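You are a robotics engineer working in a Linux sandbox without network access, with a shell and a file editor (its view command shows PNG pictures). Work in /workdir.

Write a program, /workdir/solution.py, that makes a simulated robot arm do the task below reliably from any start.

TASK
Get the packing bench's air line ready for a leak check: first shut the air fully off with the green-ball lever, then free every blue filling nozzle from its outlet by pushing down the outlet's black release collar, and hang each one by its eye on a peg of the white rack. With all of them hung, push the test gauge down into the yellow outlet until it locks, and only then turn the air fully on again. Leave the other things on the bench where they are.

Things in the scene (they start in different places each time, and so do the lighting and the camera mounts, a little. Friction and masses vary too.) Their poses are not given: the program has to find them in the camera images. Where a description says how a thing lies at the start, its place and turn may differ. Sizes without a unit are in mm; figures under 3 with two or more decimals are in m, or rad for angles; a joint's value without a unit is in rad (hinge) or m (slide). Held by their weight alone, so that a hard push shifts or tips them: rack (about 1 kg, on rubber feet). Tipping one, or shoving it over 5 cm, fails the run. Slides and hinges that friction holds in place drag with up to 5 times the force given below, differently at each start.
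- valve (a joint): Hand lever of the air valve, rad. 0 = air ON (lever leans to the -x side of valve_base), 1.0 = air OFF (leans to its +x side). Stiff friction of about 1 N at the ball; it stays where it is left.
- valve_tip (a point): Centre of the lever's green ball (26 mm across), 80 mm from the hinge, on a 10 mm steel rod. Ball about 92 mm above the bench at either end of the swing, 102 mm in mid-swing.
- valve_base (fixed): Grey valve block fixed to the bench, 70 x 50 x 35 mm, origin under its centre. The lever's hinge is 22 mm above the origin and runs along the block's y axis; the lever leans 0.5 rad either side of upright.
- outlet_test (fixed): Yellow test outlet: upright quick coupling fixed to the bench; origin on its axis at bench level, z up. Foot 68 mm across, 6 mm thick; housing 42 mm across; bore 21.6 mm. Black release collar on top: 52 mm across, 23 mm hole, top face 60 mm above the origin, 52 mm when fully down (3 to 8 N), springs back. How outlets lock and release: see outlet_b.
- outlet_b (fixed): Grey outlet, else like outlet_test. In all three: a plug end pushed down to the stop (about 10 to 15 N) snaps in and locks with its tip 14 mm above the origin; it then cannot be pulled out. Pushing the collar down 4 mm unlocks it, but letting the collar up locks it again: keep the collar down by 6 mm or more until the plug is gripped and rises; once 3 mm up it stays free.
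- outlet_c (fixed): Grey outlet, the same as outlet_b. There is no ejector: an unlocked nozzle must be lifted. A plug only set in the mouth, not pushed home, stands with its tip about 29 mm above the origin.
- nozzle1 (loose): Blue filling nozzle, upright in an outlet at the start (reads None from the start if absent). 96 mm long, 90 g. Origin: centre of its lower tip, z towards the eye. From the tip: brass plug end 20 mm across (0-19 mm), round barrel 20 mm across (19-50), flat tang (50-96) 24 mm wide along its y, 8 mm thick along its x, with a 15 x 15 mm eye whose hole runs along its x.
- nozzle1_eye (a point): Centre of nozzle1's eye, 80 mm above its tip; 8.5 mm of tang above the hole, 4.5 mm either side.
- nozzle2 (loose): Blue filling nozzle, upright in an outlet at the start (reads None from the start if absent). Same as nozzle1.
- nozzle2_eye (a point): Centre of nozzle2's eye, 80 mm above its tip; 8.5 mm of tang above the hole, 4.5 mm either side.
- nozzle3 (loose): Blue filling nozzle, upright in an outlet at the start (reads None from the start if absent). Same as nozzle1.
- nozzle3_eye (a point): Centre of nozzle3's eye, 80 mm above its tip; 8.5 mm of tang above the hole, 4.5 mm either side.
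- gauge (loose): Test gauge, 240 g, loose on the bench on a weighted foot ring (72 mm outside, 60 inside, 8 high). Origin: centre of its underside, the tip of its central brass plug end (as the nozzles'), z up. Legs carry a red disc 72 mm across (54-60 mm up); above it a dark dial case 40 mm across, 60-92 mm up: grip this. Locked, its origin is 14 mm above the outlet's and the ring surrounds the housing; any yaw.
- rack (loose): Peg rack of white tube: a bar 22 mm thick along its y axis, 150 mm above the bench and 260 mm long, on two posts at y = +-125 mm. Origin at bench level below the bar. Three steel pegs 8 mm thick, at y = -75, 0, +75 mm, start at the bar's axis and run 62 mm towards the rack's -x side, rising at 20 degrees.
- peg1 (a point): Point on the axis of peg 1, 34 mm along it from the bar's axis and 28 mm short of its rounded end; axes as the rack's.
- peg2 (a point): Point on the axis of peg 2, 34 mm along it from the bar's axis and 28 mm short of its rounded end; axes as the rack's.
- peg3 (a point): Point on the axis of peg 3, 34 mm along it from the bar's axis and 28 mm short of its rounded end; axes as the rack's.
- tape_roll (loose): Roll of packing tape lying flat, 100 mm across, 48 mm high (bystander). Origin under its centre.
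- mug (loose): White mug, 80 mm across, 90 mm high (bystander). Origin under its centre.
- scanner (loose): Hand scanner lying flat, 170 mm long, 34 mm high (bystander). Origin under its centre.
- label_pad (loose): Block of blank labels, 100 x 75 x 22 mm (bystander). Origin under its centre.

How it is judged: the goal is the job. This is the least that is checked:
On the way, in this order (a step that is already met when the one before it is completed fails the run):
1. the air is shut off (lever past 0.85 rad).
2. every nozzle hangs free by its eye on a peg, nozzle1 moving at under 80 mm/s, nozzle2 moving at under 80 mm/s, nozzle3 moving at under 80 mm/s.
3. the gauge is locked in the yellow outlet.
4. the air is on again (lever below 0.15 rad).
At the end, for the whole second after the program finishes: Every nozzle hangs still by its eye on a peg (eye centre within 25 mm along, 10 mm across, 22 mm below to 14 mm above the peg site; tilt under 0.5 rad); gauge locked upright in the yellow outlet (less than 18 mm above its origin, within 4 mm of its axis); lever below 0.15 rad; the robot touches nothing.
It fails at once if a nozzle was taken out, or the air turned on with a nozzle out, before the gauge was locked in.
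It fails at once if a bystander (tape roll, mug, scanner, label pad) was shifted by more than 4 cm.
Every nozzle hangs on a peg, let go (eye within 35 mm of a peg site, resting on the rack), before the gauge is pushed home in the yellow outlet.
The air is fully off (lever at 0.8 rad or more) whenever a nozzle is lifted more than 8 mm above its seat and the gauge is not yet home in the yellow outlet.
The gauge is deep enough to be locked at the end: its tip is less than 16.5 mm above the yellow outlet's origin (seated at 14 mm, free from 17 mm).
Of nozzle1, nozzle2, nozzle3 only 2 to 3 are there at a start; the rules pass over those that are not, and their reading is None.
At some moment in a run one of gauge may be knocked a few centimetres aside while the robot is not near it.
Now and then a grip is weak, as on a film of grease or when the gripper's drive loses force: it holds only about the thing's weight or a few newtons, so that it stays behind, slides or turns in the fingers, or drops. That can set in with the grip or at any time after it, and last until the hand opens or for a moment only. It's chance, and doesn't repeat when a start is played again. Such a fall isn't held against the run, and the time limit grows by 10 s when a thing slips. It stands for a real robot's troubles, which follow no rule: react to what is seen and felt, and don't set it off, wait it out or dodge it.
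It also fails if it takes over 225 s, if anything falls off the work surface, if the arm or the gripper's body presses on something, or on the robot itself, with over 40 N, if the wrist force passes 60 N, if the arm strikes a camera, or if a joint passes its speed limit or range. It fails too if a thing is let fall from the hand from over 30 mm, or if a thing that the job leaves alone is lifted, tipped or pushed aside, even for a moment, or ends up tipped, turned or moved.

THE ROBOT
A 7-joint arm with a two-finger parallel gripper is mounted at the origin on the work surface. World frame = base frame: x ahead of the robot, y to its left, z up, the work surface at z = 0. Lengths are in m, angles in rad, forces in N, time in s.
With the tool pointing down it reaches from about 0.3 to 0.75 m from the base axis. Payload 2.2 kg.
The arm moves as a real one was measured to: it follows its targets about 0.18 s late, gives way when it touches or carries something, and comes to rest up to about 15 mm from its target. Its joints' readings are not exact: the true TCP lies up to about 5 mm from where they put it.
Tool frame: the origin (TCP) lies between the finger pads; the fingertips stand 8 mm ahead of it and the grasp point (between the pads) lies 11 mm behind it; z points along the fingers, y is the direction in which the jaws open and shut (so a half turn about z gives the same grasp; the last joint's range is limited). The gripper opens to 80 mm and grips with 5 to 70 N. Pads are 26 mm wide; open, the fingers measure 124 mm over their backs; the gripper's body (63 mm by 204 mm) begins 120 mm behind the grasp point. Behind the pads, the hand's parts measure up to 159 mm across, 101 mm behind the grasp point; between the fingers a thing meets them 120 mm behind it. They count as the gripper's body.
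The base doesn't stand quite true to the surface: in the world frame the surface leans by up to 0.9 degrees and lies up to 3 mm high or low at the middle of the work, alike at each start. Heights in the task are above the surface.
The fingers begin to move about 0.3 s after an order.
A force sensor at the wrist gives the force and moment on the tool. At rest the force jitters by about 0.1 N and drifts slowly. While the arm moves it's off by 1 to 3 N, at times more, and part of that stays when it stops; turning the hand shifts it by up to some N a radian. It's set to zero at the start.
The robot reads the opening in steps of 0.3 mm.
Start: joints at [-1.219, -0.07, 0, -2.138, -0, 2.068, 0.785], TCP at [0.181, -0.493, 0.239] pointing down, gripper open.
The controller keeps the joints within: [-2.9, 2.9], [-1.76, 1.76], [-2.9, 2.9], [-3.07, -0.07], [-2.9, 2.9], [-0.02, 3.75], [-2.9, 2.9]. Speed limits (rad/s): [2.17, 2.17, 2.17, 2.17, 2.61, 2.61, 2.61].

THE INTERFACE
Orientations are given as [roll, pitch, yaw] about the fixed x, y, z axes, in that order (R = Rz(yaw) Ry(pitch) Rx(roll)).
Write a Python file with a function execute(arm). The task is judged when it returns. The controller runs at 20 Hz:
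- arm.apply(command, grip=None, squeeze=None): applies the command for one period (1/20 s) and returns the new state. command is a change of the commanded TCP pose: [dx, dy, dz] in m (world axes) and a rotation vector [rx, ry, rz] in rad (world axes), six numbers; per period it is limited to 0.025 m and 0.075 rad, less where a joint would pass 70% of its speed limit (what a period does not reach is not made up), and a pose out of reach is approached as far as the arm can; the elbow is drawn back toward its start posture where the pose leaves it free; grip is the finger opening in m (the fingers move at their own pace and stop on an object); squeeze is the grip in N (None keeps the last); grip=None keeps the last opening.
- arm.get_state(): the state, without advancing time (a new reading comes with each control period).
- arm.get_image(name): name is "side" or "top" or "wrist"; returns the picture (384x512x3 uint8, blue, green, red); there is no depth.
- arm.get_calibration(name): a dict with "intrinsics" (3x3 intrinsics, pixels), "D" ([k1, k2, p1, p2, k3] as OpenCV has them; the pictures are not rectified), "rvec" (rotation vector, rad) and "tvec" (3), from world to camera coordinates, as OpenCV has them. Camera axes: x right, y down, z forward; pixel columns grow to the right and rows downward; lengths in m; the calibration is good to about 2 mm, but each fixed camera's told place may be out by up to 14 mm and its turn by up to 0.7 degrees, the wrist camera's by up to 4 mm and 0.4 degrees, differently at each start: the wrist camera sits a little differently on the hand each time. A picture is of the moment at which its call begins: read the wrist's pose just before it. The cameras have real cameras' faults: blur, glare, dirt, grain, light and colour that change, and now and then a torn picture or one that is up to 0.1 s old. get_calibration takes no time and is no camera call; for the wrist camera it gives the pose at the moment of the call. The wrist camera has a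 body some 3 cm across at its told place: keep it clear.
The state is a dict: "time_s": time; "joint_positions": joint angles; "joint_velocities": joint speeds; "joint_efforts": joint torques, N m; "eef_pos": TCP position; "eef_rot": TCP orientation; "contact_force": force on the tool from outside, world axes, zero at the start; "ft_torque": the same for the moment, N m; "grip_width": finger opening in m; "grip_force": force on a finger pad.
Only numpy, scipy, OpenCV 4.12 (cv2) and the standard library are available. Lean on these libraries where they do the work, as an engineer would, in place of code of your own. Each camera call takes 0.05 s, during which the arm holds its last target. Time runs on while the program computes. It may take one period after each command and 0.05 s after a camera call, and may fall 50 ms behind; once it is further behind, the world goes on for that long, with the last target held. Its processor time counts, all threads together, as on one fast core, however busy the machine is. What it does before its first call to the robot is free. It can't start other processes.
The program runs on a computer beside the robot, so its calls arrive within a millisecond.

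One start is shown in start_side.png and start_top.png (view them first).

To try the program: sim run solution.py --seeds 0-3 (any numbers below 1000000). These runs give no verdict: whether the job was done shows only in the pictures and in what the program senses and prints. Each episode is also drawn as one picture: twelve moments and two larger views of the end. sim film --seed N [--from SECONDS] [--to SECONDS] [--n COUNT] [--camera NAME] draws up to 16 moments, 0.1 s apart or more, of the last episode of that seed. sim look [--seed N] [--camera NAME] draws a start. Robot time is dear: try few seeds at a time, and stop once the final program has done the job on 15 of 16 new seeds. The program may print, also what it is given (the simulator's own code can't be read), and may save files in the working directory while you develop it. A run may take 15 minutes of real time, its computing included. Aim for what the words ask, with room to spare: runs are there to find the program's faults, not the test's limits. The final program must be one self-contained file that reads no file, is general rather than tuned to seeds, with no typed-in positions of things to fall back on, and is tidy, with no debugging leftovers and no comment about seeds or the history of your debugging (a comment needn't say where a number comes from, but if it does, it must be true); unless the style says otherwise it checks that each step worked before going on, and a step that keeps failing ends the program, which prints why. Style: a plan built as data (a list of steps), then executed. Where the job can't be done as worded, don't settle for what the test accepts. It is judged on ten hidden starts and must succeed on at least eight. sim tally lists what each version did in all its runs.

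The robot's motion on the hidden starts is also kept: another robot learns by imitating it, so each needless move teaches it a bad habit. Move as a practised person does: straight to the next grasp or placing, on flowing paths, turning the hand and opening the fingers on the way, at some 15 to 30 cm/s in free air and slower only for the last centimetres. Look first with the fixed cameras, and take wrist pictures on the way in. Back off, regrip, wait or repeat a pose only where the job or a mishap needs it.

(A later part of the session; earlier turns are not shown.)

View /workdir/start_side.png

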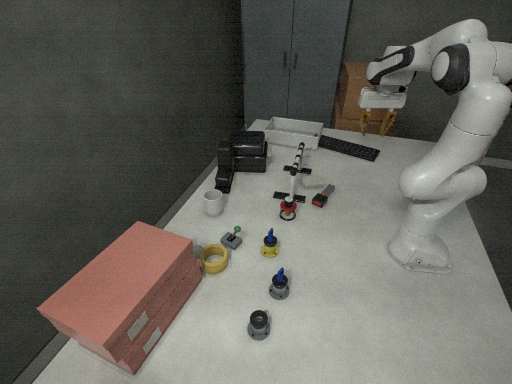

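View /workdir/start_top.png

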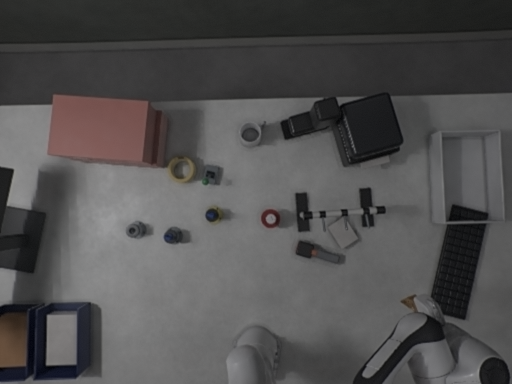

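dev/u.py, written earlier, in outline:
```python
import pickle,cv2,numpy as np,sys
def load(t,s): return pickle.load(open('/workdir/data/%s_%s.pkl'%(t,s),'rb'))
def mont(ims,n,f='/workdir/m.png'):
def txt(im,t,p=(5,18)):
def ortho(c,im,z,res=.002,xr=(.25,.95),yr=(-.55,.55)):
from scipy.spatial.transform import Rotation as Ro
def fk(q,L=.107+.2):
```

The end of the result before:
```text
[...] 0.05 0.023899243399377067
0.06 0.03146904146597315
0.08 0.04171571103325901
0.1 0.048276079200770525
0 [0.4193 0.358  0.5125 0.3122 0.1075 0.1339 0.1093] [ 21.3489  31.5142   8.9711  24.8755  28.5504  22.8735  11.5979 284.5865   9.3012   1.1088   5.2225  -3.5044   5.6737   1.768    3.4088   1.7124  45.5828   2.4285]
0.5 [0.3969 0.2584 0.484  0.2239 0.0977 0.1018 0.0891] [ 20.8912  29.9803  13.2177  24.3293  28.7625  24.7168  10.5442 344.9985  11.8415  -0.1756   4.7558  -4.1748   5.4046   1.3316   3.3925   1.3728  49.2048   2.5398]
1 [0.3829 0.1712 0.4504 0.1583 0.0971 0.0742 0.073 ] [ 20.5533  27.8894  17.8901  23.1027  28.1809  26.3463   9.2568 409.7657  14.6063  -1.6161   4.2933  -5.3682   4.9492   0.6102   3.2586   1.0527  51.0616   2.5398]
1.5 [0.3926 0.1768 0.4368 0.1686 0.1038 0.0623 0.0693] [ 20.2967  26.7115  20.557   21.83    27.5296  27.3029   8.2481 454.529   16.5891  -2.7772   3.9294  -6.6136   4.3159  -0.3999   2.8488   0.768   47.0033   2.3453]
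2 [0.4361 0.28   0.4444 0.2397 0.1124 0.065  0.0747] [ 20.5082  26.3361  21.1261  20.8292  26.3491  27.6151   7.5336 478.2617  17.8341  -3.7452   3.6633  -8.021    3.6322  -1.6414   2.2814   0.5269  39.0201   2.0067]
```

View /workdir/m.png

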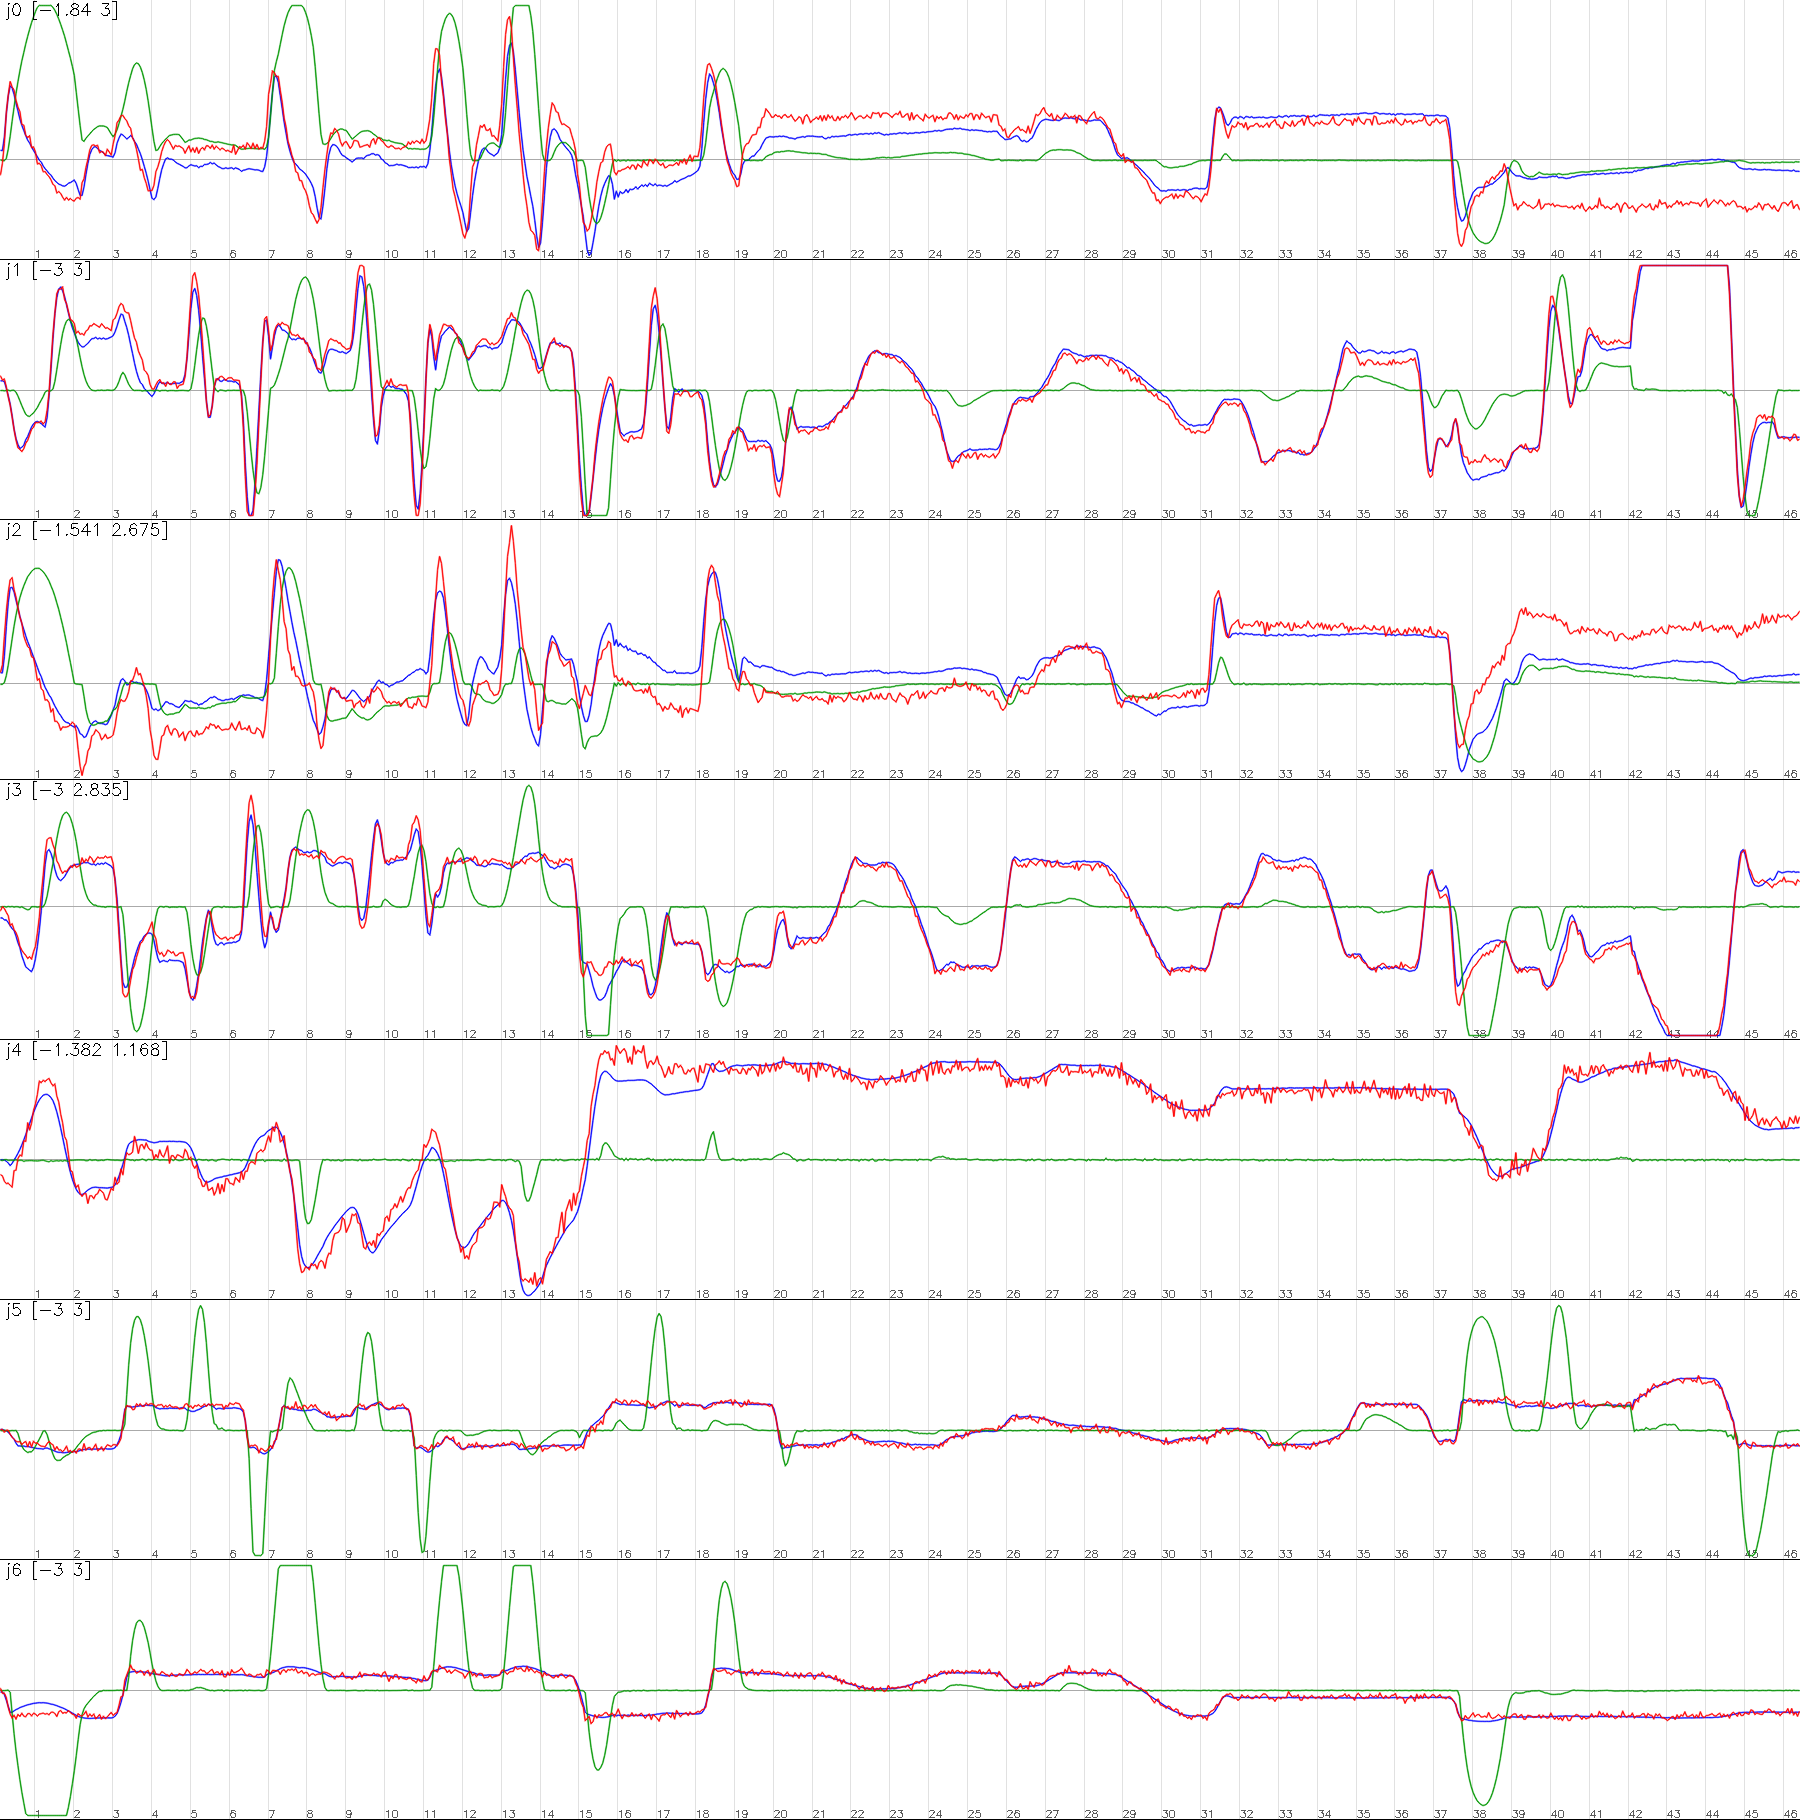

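```bash
cd /workdir/dev; cat > sur.py <<'E'
from u import *
MS=[4.97,.647,3.229,3.588,1.226,1.667,.736+1.0]
CM=np.array([(0.0039,0.0021,-0.0476),(-0.0031,-0.0287,0.0035),(0.0275,0.0393,-0.0665),(-0.0532,0.1044,0.0275),(-0.012,0.041,-0.0384),(0.06,-0.0141,-0.0105),(0.005,-0.002,0.12)])
IN=[.01,.02,.03,.025,.025,.005,.01]
def mass(q):
  T=np.eye(4);Z=[];O=[];M=np.eye(7)*.1
  for l,((a,d,al),th) in enumerate(zip(DH,q)):
    c,s,ca,sa=np.cos(th),np.sin(th),np.cos(al),np.sin(al)
    T=T@np.array([[c,-s,0,a],[s*ca,c*ca,-sa,-d*sa],[s*sa,c*sa,ca,d*ca],[0,0,0,1]]);Z.append(T[:3,2]);O.append(T[:3,3])
    Jv=np.cross(Z,T[:3,3]+T[:3,:3]@CM[l]-np.array(O));Zs=np.array(Z);M[:l+1,:l+1]+=MS[l]*Jv@Jv.T+IN[l]*Zs@Zs.T
  return M
class Sur:
  def __init__(s,fr=1,load=0):
    s.q=np.array([-1.219,-.07,0,-2.138,0,2.068,.785]);s.v=s.q*0;s.qd=s.q.copy();s.prev=s.q.copy();s.t=0;s.f=np.array([.55,.95,.65,1.2,1.,.45,.5])*fr;s.ft=s.v*0;s.load=load
    s.cp,s.cR,_=fk(s.q,.3043);s.log=[]
  def get_state(s):
    p,R,_=fk(s.q,.3043)
    return dict(time_s=s.t,joint_positions=s.q.copy(),joint_velocities=s.v.copy(),eef_pos=p,eef_rot=Ro.from_matrix(R).as_euler('xyz'),contact_force=np.array([0,0,-s.load]),ft_torque=np.zeros(3),grip_width=.08,grip_force=0)
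  def apply(s,c,grip=None,squeeze=None):
    c=np.array(c,float);s.cp=s.cp+c[:3];s.cR=Ro.from_rotvec(c[3:]).as_matrix()@s.cR;s.prev=s.qd.copy()
    for it in range(2):
      p,R,J=fk(s.qd,.3043);Ji=np.linalg.pinv(J);e=np.r_[s.cp-p,Ro.from_matrix(s.cR@R.T).as_rotvec()]
      s.qd=s.qd+Ji@e+(it==0)*.033*(np.eye(7)-Ji@J)@(-s.qd*[0,0,1,0,0,0,0])
    J=fk(s.q,.107)[2];K=np.diag([40,30,50,25,35,25,10])+J.T@np.diag([400]*3+[15]*3)@J;D=np.diag([4,6,5,5,3,2,1])+J.T@np.diag([37]*3+[2]*3)@J
    M=mass(s.q);h=.01;Ai=np.linalg.inv(M+h*D);ext=fk(s.q,.3043)[2][2]*-s.load
    for k in range(5):
      qd=s.prev if k<3 else s.qd
      v=Ai@(M@s.v+h*(K@(qd-s.q)+ext+s.ft))
      for _ in range(6):
        for j in range(7):
          n=min(max(s.ft[j]-v[j]/(h*Ai[j,j]),-s.f[j]),s.f[j]);v=v+Ai[:,j]*h*(n-s.ft[j]);s.ft[j]=n
      s.v=v;s.q=s.q+h*v
    s.t+=.05;st=s.get_state();s.log.append(st);return st
if __name__=='__main__':
  L,I=load('p1',2);a=Sur();p=L[0]['eef_pos'];p=np.array([.181,-.4932,.24]);R=Ro.from_euler('xyz',[np.pi,-.0017,-1.219]);P=[];t=0
  for s in L[:800]:
    while a.t<s['time_s']-.075: a.apply(np.zeros(6))
    R2=Ro.from_rotvec(s['cr']);P.append(a.apply(np.r_[s['cp']-p,(R2*R.inv()).as_rotvec()])['eef_pos']-s['cp']);p=s['cp'];R=R2
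  P=np.array(P);T=np.array([s['eef_pos']-s['cp'] for s in L[:800]]);print(np.abs(P-T).mean(0),np.abs(P-T).max(0))
  plot([(str(k),np.arange(800)*.05,np.clip(np.c_[P[:,k],T[:,k]],-.03,.03)) for k in range(3)],H=300)
E
python3 sur.py
```

View /workdir/m.png

```text
[0.0019 0.0026 0.0016] [0.0108 0.0174 0.0107]
```

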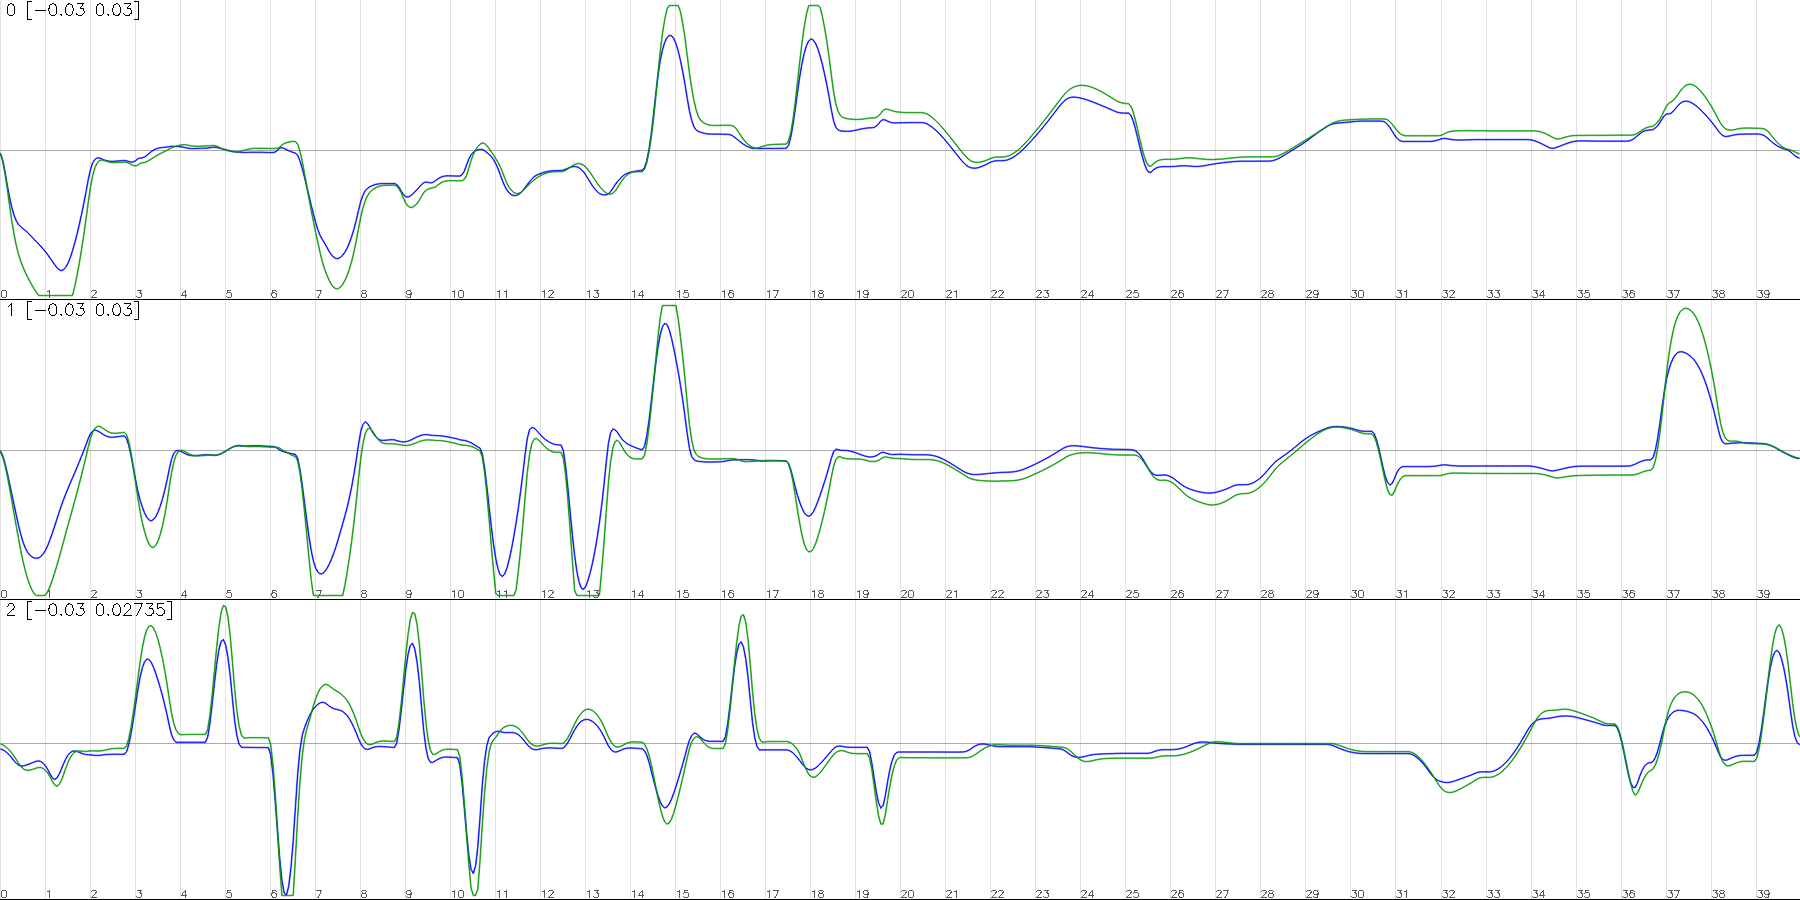

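```bash
cd /workdir/dev; sed -i 's/qd=s.prev if k<3 else s.qd/qd=s.hist[-1-int(np.ceil((s.dl-k)\/5))] if k<s.dl else s.qd/; s/    J=fk(s.q,.107)\[2\];K/    s.hist=s.hist[-3:]+[s.qd.copy()]\n    J=fk(s.q,.107)[2];K/; s/def __init__(s,fr=1,load=0):/def __init__(s,fr=1,load=0,dl=7,dm=1):\n    s.dl=dl;s.dm=dm;s.hist=[np.array([-1.219,-.07,0,-2.138,0,2.068,.785])]*3/; s/M=mass(s.q);h=.01;/M=mass(s.q);D=D*s.dm;h=.01;/' sur.py
python3 - <<'E'
from sur import *
L,I=load('p1',2)
def ev(**k):
  a=Sur(**k);p=np.array([.181,-.4932,.24]);R=Ro.from_euler('xyz',[np.pi,-.0017,-1.219]);P=[]
  for s in L[:800]:
    while a.t<s['time_s']-.075: a.apply(np.zeros(6))
    R2=Ro.from_rotvec(s['cr']);P.append(a.apply(np.r_[s['cp']-p,(R2*R.inv()).as_rotvec()])['eef_pos']-s['eef_pos']);p=s['cp'];R=R2
  return np.abs(P).mean(0)*1e3
for dl,dm in ((7,1),(8,1),(6,1.2),(4,1.4)):
  for fr in (1,1.15): print(dl,dm,fr,ev(dl=dl,dm=dm,fr=fr))
E
```

```text
7 1 1 [1.3148 1.5412 1.0032]
7 1 1.15 [0.9894 1.3137 0.7325]
8 1 1 [1.1744 1.2804 0.8793]
8 1 1.15 [0.8718 1.0599 0.63  ]
6 1.2 1 [0.9736 1.2149 0.6423]
6 1.2 1.15 [0.7609 1.0156 0.5239]
4 1.4 1 [0.9286 1.25   0.7535]
4 1.4 1.15 [0.7726 1.0674 0.7682]
```

```bash
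cd /workdir/dev; sed -i 's/fr=1,load=0,dl=7,dm=1)/fr=1.15,load=0,dl=7,dm=1.15)/' sur.py; python3 - <<'E'
from u import *
L,I=load('p1',2)
z=lambda im,x,y,w,h,f:cv2.resize(im[y:y+h,x:x+w],None,fx=f,fy=f,interpolation=cv2.INTER_CUBIC)
a=z(I[1][3],100,10,380,170,5)
b=np.hstack([z(I[3][3],150,40,190,190,5),z(I[9][3],200,130,190,190,5)])
c=np.hstack([z(I[7][3],245,130,95,95,5),z(I[5][3],240,140,114,114,475/114),z(I[6][3],240,100,133,133,475/133),z(I[10][3],230,160,114,114,475/114)])
cv2.imwrite('../m.png',np.vstack([a,b,c]))
mont([txt(z(np.mean(load('still',s)['wrist'][1],0).astype('u1'),130,195,382,189,1),s) for s in range(30)],5,'../m2.png')
E
```

View /workdir/m.png

View /workdir/m2.png

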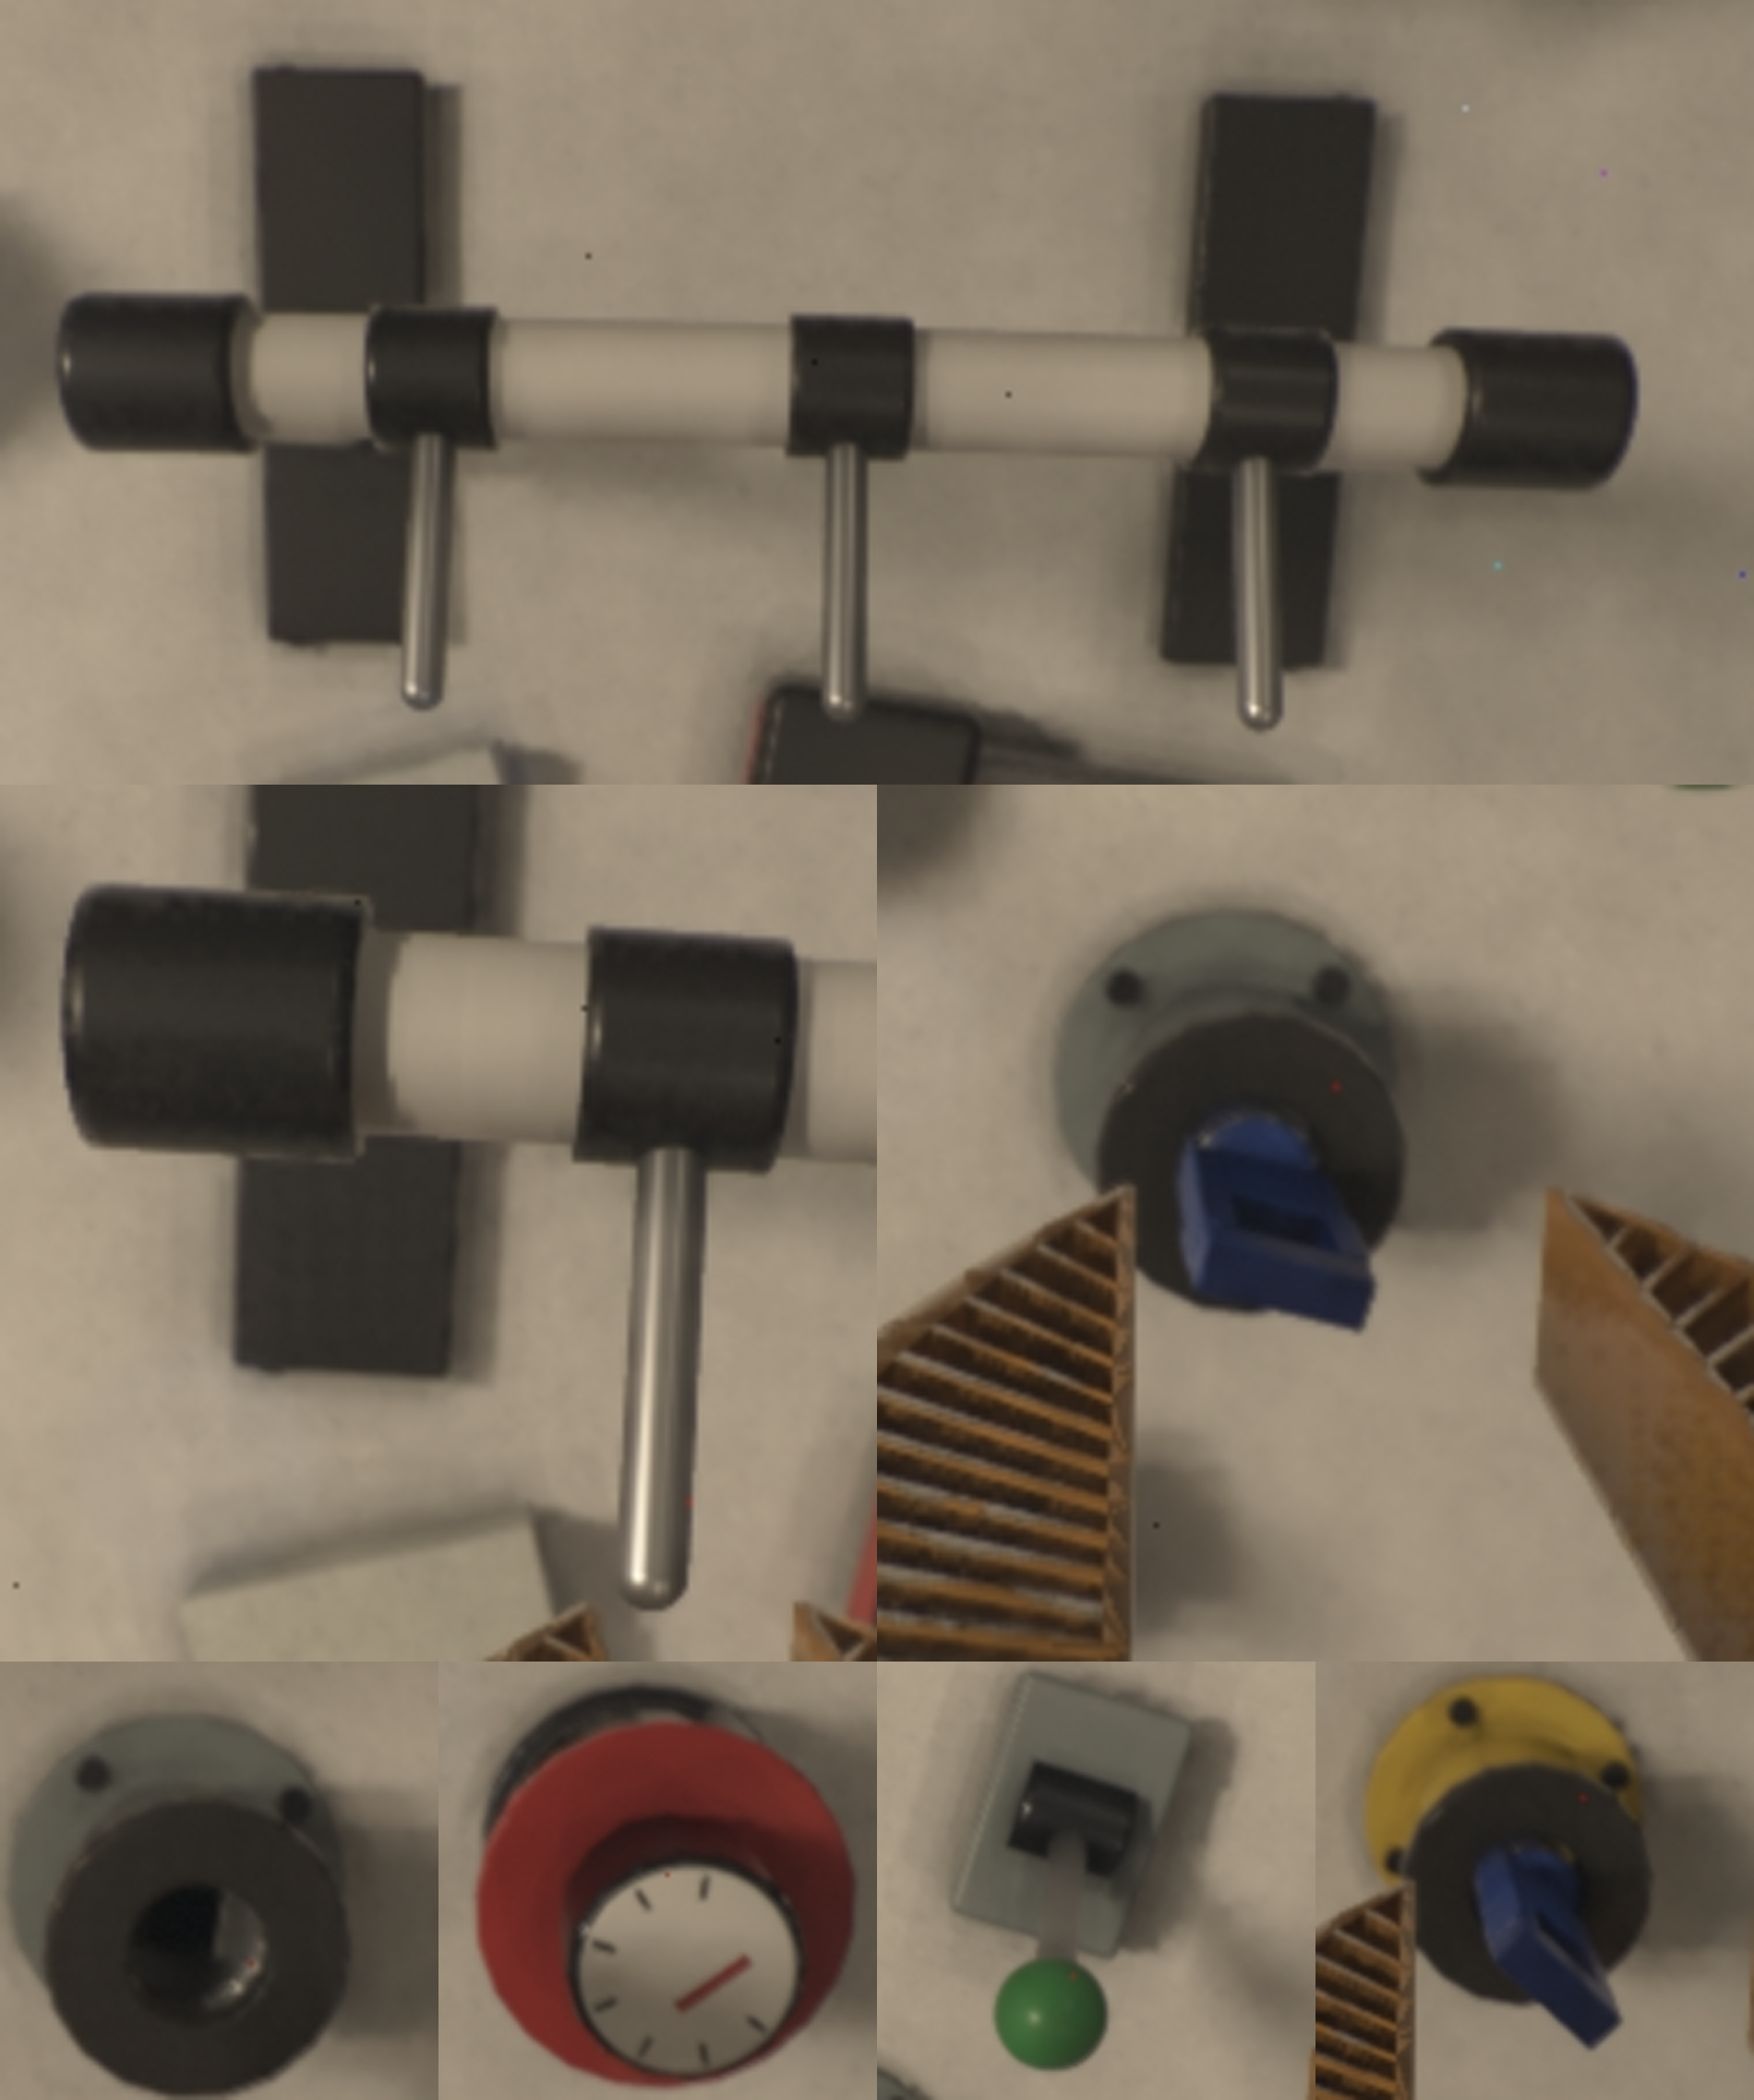

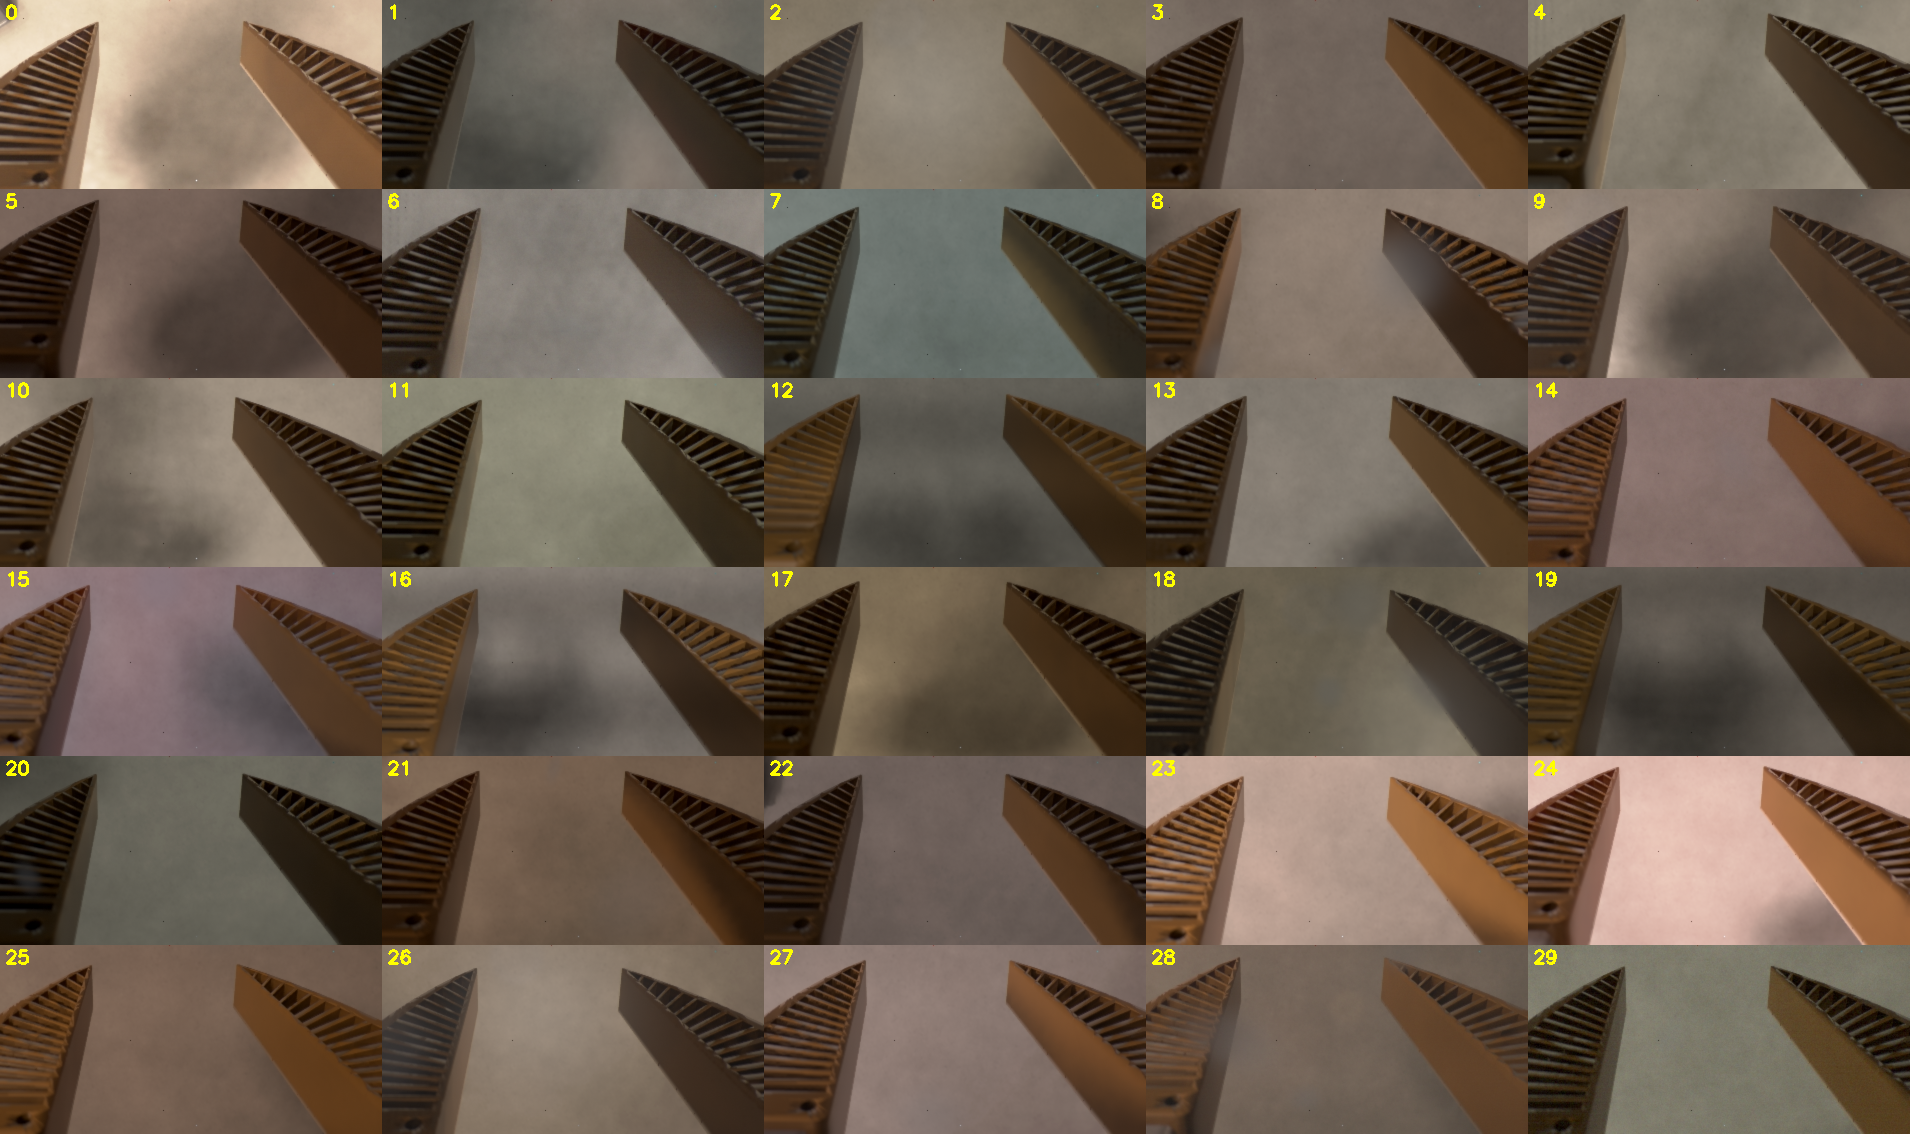

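```bash
cd /workdir/dev; cat > a_vision.py <<'E'
import cv2
import numpy as np
from scipy.spatial.transform import Rotation

cv2.setNumThreads(1)

MM = 1e-3
EX, EY, EZ = np.eye(3)


class Failed(Exception):
    """A step did not work; the message says why."""


# ---------------------------------------------------------------- geometry

def rot(vector):
    return cv2.Rodrigues(np.asarray(vector, float))[0]


def rotvec(matrix):
    return Rotation.from_matrix(matrix).as_rotvec()


def norm(vector):
    return float(np.linalg.norm(vector))


def wrap(angle, period):
    return (angle + period / 2) % period - period / 2


def hand_down(yaw, lean=0.0):
    """Tool pointing down, its x axis at `yaw`, the wrist leaning towards that axis."""
    return rot(EZ * yaw) @ rot(EY * lean) @ np.diag([1.0, -1.0, -1.0])


# ------------------------------------------------------------ shape models
# A shape is a list of convex parts: (corner points, colour relative to the bench).

BENCH, WHITE, GREY, STEEL, BLACK = ((v, v, v) for v in (1.0, 1.05, 0.62, 0.6, 0.25))
BLUE, GREEN, RED = (0.65, 0.28, 0.18), (0.35, 0.7, 0.3), (0.27, 0.27, 0.8)
YELLOW, BROWN = (0.3, 0.85, 1.0), (0.25, 0.42, 0.6)


def rod(a, b, radius, sides=24):
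    a, b = np.array(a, float), np.array(b, float)
    u, v = np.linalg.svd([b - a])[2][1:]
    t = np.arange(sides) * 2 * np.pi / sides
    ring = radius * (np.outer(np.cos(t), u) + np.outer(np.sin(t), v))
    return np.vstack([a + ring, b + ring]) * MM


def disc(radius, z0, z1):
    return rod((0, 0, z0), (0, 0, z1), radius)


def box(xs, ys, zs):
    return np.array([(x, y, z) for x in xs for y in ys for z in zs], float) * MM


def ball(centre, radius, count=200):
    k = np.arange(count) + 0.5
    z, t = 1 - 2 * k / count, k * np.pi * (3 - 5 ** 0.5)
    r = np.sqrt(1 - z * z)
    return (np.array(centre) + radius * np.c_[r * np.cos(t), r * np.sin(t), z]) * MM


def placed(parts, position, rotation):
    return [(points @ rotation.T + position, colour) for points, colour in parts]


def standing(parts):
    """Model of an upright thing, with the parameters x, y, z, yaw."""
    return lambda p: placed(parts, p[:3], rot(EZ * p[3]))


# ------------------------------------------------------------------ vision

# Colour differences count for more than differences of brightness, which shadows also make.
COLOUR_METRIC = np.eye(3) - 0.8 / 3


class View:
    """A picture, white-balanced on the bench, and the camera that took it."""

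    def __init__(self, image, calibration, rotation, centre, blind=()):
        bench = np.median(image[::8, ::8].reshape(-1, 3), axis=0)
        self.image = cv2.multiply(image, (*(1 / np.maximum(bench, 8)), 0), dtype=cv2.CV_32F)
        self.K, self.D = calibration["intrinsics"], calibration["D"]
        self.R, self.centre, self.blind = rotation, centre, list(blind)

    def project(self, points):
        c = (points - self.centre) @ self.R
        xy = np.clip(c[:, :2] / np.maximum(c[:, 2:], 0.02), -1.5, 1.5)
        r2 = (xy * xy).sum(1, keepdims=True)
        return xy * (1 + r2 * (self.D[0] + r2 * self.D[1])) * self.K.diagonal()[:2] + self.K[:2, 2]

    def sample(self, pixels, image=None):
        return cv2.remap(self.image if image is None else image, pixels.astype(np.float32), None,
                         cv2.INTER_LINEAR, borderMode=cv2.BORDER_REPLICATE)


def corners(parts):
    return np.vstack([points for points, _ in parts])


class Outline:
    """Points along the visible edges of a shape, with the colour step expected across each."""

    def __init__(self, view, parts, spacing=3.0):
        height, width = view.image.shape[:2]
        layers = list(parts) + [(points, BENCH) for points in view.blind]
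        pixels = view.project(corners(layers))
        starts = np.cumsum([0] + [len(points) for points, _ in layers])
        hulls = [s + cv2.convexHull(pixels[s:e].astype(np.float32), returnPoints=False)[:, 0]
                 for s, e in zip(starts, starts[1:])]
        depth = [norm(points.mean(0) - view.centre) for points, _ in parts] + [0] * len(view.blind)
        label = np.zeros((height, width), np.uint8)
        for k in np.argsort(depth)[::-1]:
            polygon = np.int32(pixels[hulls[k]] * 16)
            cv2.fillConvexPoly(label, polygon, int(k) + 1, shift=4)
            if k >= len(parts):
                cv2.polylines(label, [polygon], True, int(k) + 1, 3, shift=4)

        hulls = hulls[:len(parts)]
        a, b = np.concatenate(hulls), np.concatenate([np.roll(h, -1) for h in hulls])
        owner = np.repeat(np.arange(len(hulls)) + 1, [len(h) for h in hulls])
        side = pixels[b] - pixels[a]
        length = np.linalg.norm(side, axis=1) + 1e-9
        ends = np.cumsum(length)
        along = np.arange(0, ends[-1], spacing)
        k = np.searchsorted(ends, along)
        share = 1 - (ends[k] - along) / length[k]
        at = pixels[a[k]] + share[:, None] * side[k]
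        normal = np.c_[side[k, 1], -side[k, 0]] / length[k, None]

        def label_at(points):
            u, v = np.clip(np.rint(points), 0, (width - 1, height - 1)).astype(int).T
            return label[v, u]

        inner, outer = label_at(at - 1.6 * normal), label_at(at + 1.6 * normal)
        colours = np.array([BENCH] + [colour for _, colour in layers])
        step = colours[outer] - colours[inner]
        weighed = step @ COLOUR_METRIC
        contrast = np.sqrt((step * weighed).sum(1))
        keep = ((inner == owner[k]) & (outer <= len(parts)) & (contrast > 0.1)
                & (at > 3).all(1) & (at < (width - 4, height - 4)).all(1))
        self.a, self.b, self.share = a[k][keep], b[k][keep], share[keep, None]
        self.at, self.normal, self.owner = at[keep], normal[keep], owner[k][keep] - 1
        self.step = (weighed[keep] / contrast[keep, None]).astype(np.float32)
        self.view, self.count = view, int(keep.sum())

    def moved(self, parts):
        """Where the same points lie in the picture when the shape has moved."""
        pixels = self.view.project(corners(parts))
        return pixels[self.a] + self.share * (pixels[self.b] - pixels[self.a])

    def edges(self, reach):
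        """Distance along each normal to the best edge within `reach` pixels, and its strength."""
        t = np.arange(-reach - 1.5, reach + 1.6, 0.5)
        rays = self.view.sample(self.at[:, None] + t[:, None] * self.normal[:, None])
        profile = np.einsum("nmc,nc->nm", rays, self.step)
        slope, t = profile[:, 4:] - profile[:, :-4], t[2:-2]
        k = np.argmax((slope * np.exp(-0.5 * (t / reach) ** 2))[:, 1:-1], axis=1) + 1
        before, peak, after = (slope[np.arange(self.count), k + d] for d in (-1, 0, 1))
        bend = np.minimum(before - 2 * peak + after, -1e-6)
        shift = t[k] + 0.5 * np.clip(0.5 * (before - after) / bend, -1, 1)
        peak = np.maximum(peak, 0)
        return shift, peak ** 2 / (peak ** 2 + 0.03 ** 2)

    def support(self, reach=2.5):
        """Share of the outline that lies on an edge of the picture."""
        if self.count < 10:
            return 0.0
        shift, strength = self.edges(reach)
        return float(np.mean(strength / (1 + (shift / (0.5 * reach)) ** 4)))

    def best_shift(self, reach):
        """The shift in pixels that lays the outline on the most edges."""
        steps = np.arange(-reach, reach + 1, 2.0)
        shifts = np.stack(np.meshgrid(steps, steps), -1).reshape(-1, 2)
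        k = slice(None, None, self.count // 70 + 1)
        smooth = cv2.GaussianBlur(self.view.image, (5, 5), 1.0)
        outside, inside = (self.view.sample((self.at[k] + d * self.normal[k])[:, None] + shifts, smooth)
                           for d in (1.8, -1.8))
        slope = np.einsum("nmc,nc->nm", outside - inside, self.step[k])
        return shifts[np.argmax((slope / (np.abs(slope) + 0.08)).sum(0))]


def fit(view, model, guess, sigma, search=0.0, reaches=(5, 3, 2)):
    """Fit model(parameters) to the edges of a view; returns the parameters and their support.

    `sigma` says how far each parameter may be from `guess` (0: held fixed). With `search`,
    the first two parameters, x and y, are first looked for within that many metres.
    """
    guess, sigma = np.array(guess, float), np.array(sigma, float)
    p, free = guess.copy(), np.flatnonzero(sigma)
    for reach in ((None,) if search else ()) + tuple(reaches):
        outline = Outline(view, model(p))
        if outline.count < 10:
            return guess, 0.0
        base = outline.moved(model(p))
        motion = np.stack([(outline.moved(model(p + 1e-4 * np.eye(len(p))[k])) - base) / 1e-4
                           for k in ((0, 1) if reach is None else free)], -1)
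        if reach is None:
            mean = motion.mean(0)
            p[:2] += np.linalg.solve(mean, outline.best_shift(search * np.linalg.norm(mean, 2)))
            guess[:2] = p[:2]
            continue
        jacobian = np.einsum("nc,nck->nk", outline.normal, motion)
        shift, strength = outline.edges(reach)
        prior, change = 1 / sigma[free] ** 2, np.zeros(len(free))
        for _ in range(4):
            weight = strength / (1 + ((shift - jacobian @ change) / (0.35 * reach)) ** 2) ** 2
            change = np.linalg.solve((jacobian.T * weight) @ jacobian + np.diag(prior),
                                     jacobian.T @ (weight * shift) + prior * (guess - p)[free])
        p[free] += change
    return p, Outline(view, model(p)).support()


def camera_pose(calibration):
    rotation = rot(calibration["rvec"]).T
    return rotation, -rotation @ np.asarray(calibration["tvec"], float)
E
cat >> u.py <<'E'
def overlay(S,view,parts,f=4,size=None,raw=None):
    o=S.Outline(view,parts,2.0);im=np.clip(view.image*150,0,255).astype('u1')
    if o.count==0: return cv2.resize(im,(size or 400,)*2)
    lo,hi=o.at.min(0)-10,o.at.max(0)+10;c=(lo+hi)/2
    if size: f=size/max(hi-lo);w=h=size
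    else: w,h=((hi-lo)*f).astype(int)
    A=np.array([[f,0,w/2-f*c[0]],[0,f,h/2-f*c[1]]]);out=cv2.warpAffine(im,A,(w,h),flags=cv2.INTER_CUBIC)
    for p in o.at@A[:,:2].T+A[:,2]: cv2.circle(out,tuple(np.rint(p).astype(int)),1,(0,255,0),-1)
    return out
E
cat > g1.py <<'E'
from u import *
import a_vision as S, time
from a_vision import *
# finger geometry in the tool frame, fitted over all stills
def fingers(g,w):
    gap,xa,xb,taper,zt,t0,t1,t2,t3,tb=g*1e3
    out=[]
    for s in (-1,1):
        P=[]
        for z,t in ((0,t0),(20,t1),(40,t2),(60,t3)):
            for x in (-xa-taper*z/60,xb+tb*z/60):
                for y in (0,t): P.append((x,s*(w*500+gap+y),zt-z))
        out.append((np.array(P)*MM,BROWN))
    return out
g=np.array([0,13,13,0,8,1.5,10,17,22,0])*MM
D=[load('still',s) for s in range(30)]
def mk(d):
    s=d['s'];R=Ro.from_euler('xyz',s['eef_rot']).as_matrix();c=d['wrist'][0];Rc,C=camera_pose(c)
    return View(d['wrist'][1][0],c,R.T@Rc,R.T@(C-s['eef_pos']))
V=[mk(d) for d in D]
print(V[0].centre,V[0].R)
ims=[overlay(S,V[k],fingers(g,.0805),size=900) for k in (1,12)]
mont(ims,2)
E
python3 g1.py
```

View /workdir/m.png

```text
[ 0.0667 -0.0234 -0.1771] [[-0.0006 -0.9731 -0.2302]
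 [ 1.     -0.0004 -0.0009]
 [ 0.0008 -0.2302  0.9731]]
```

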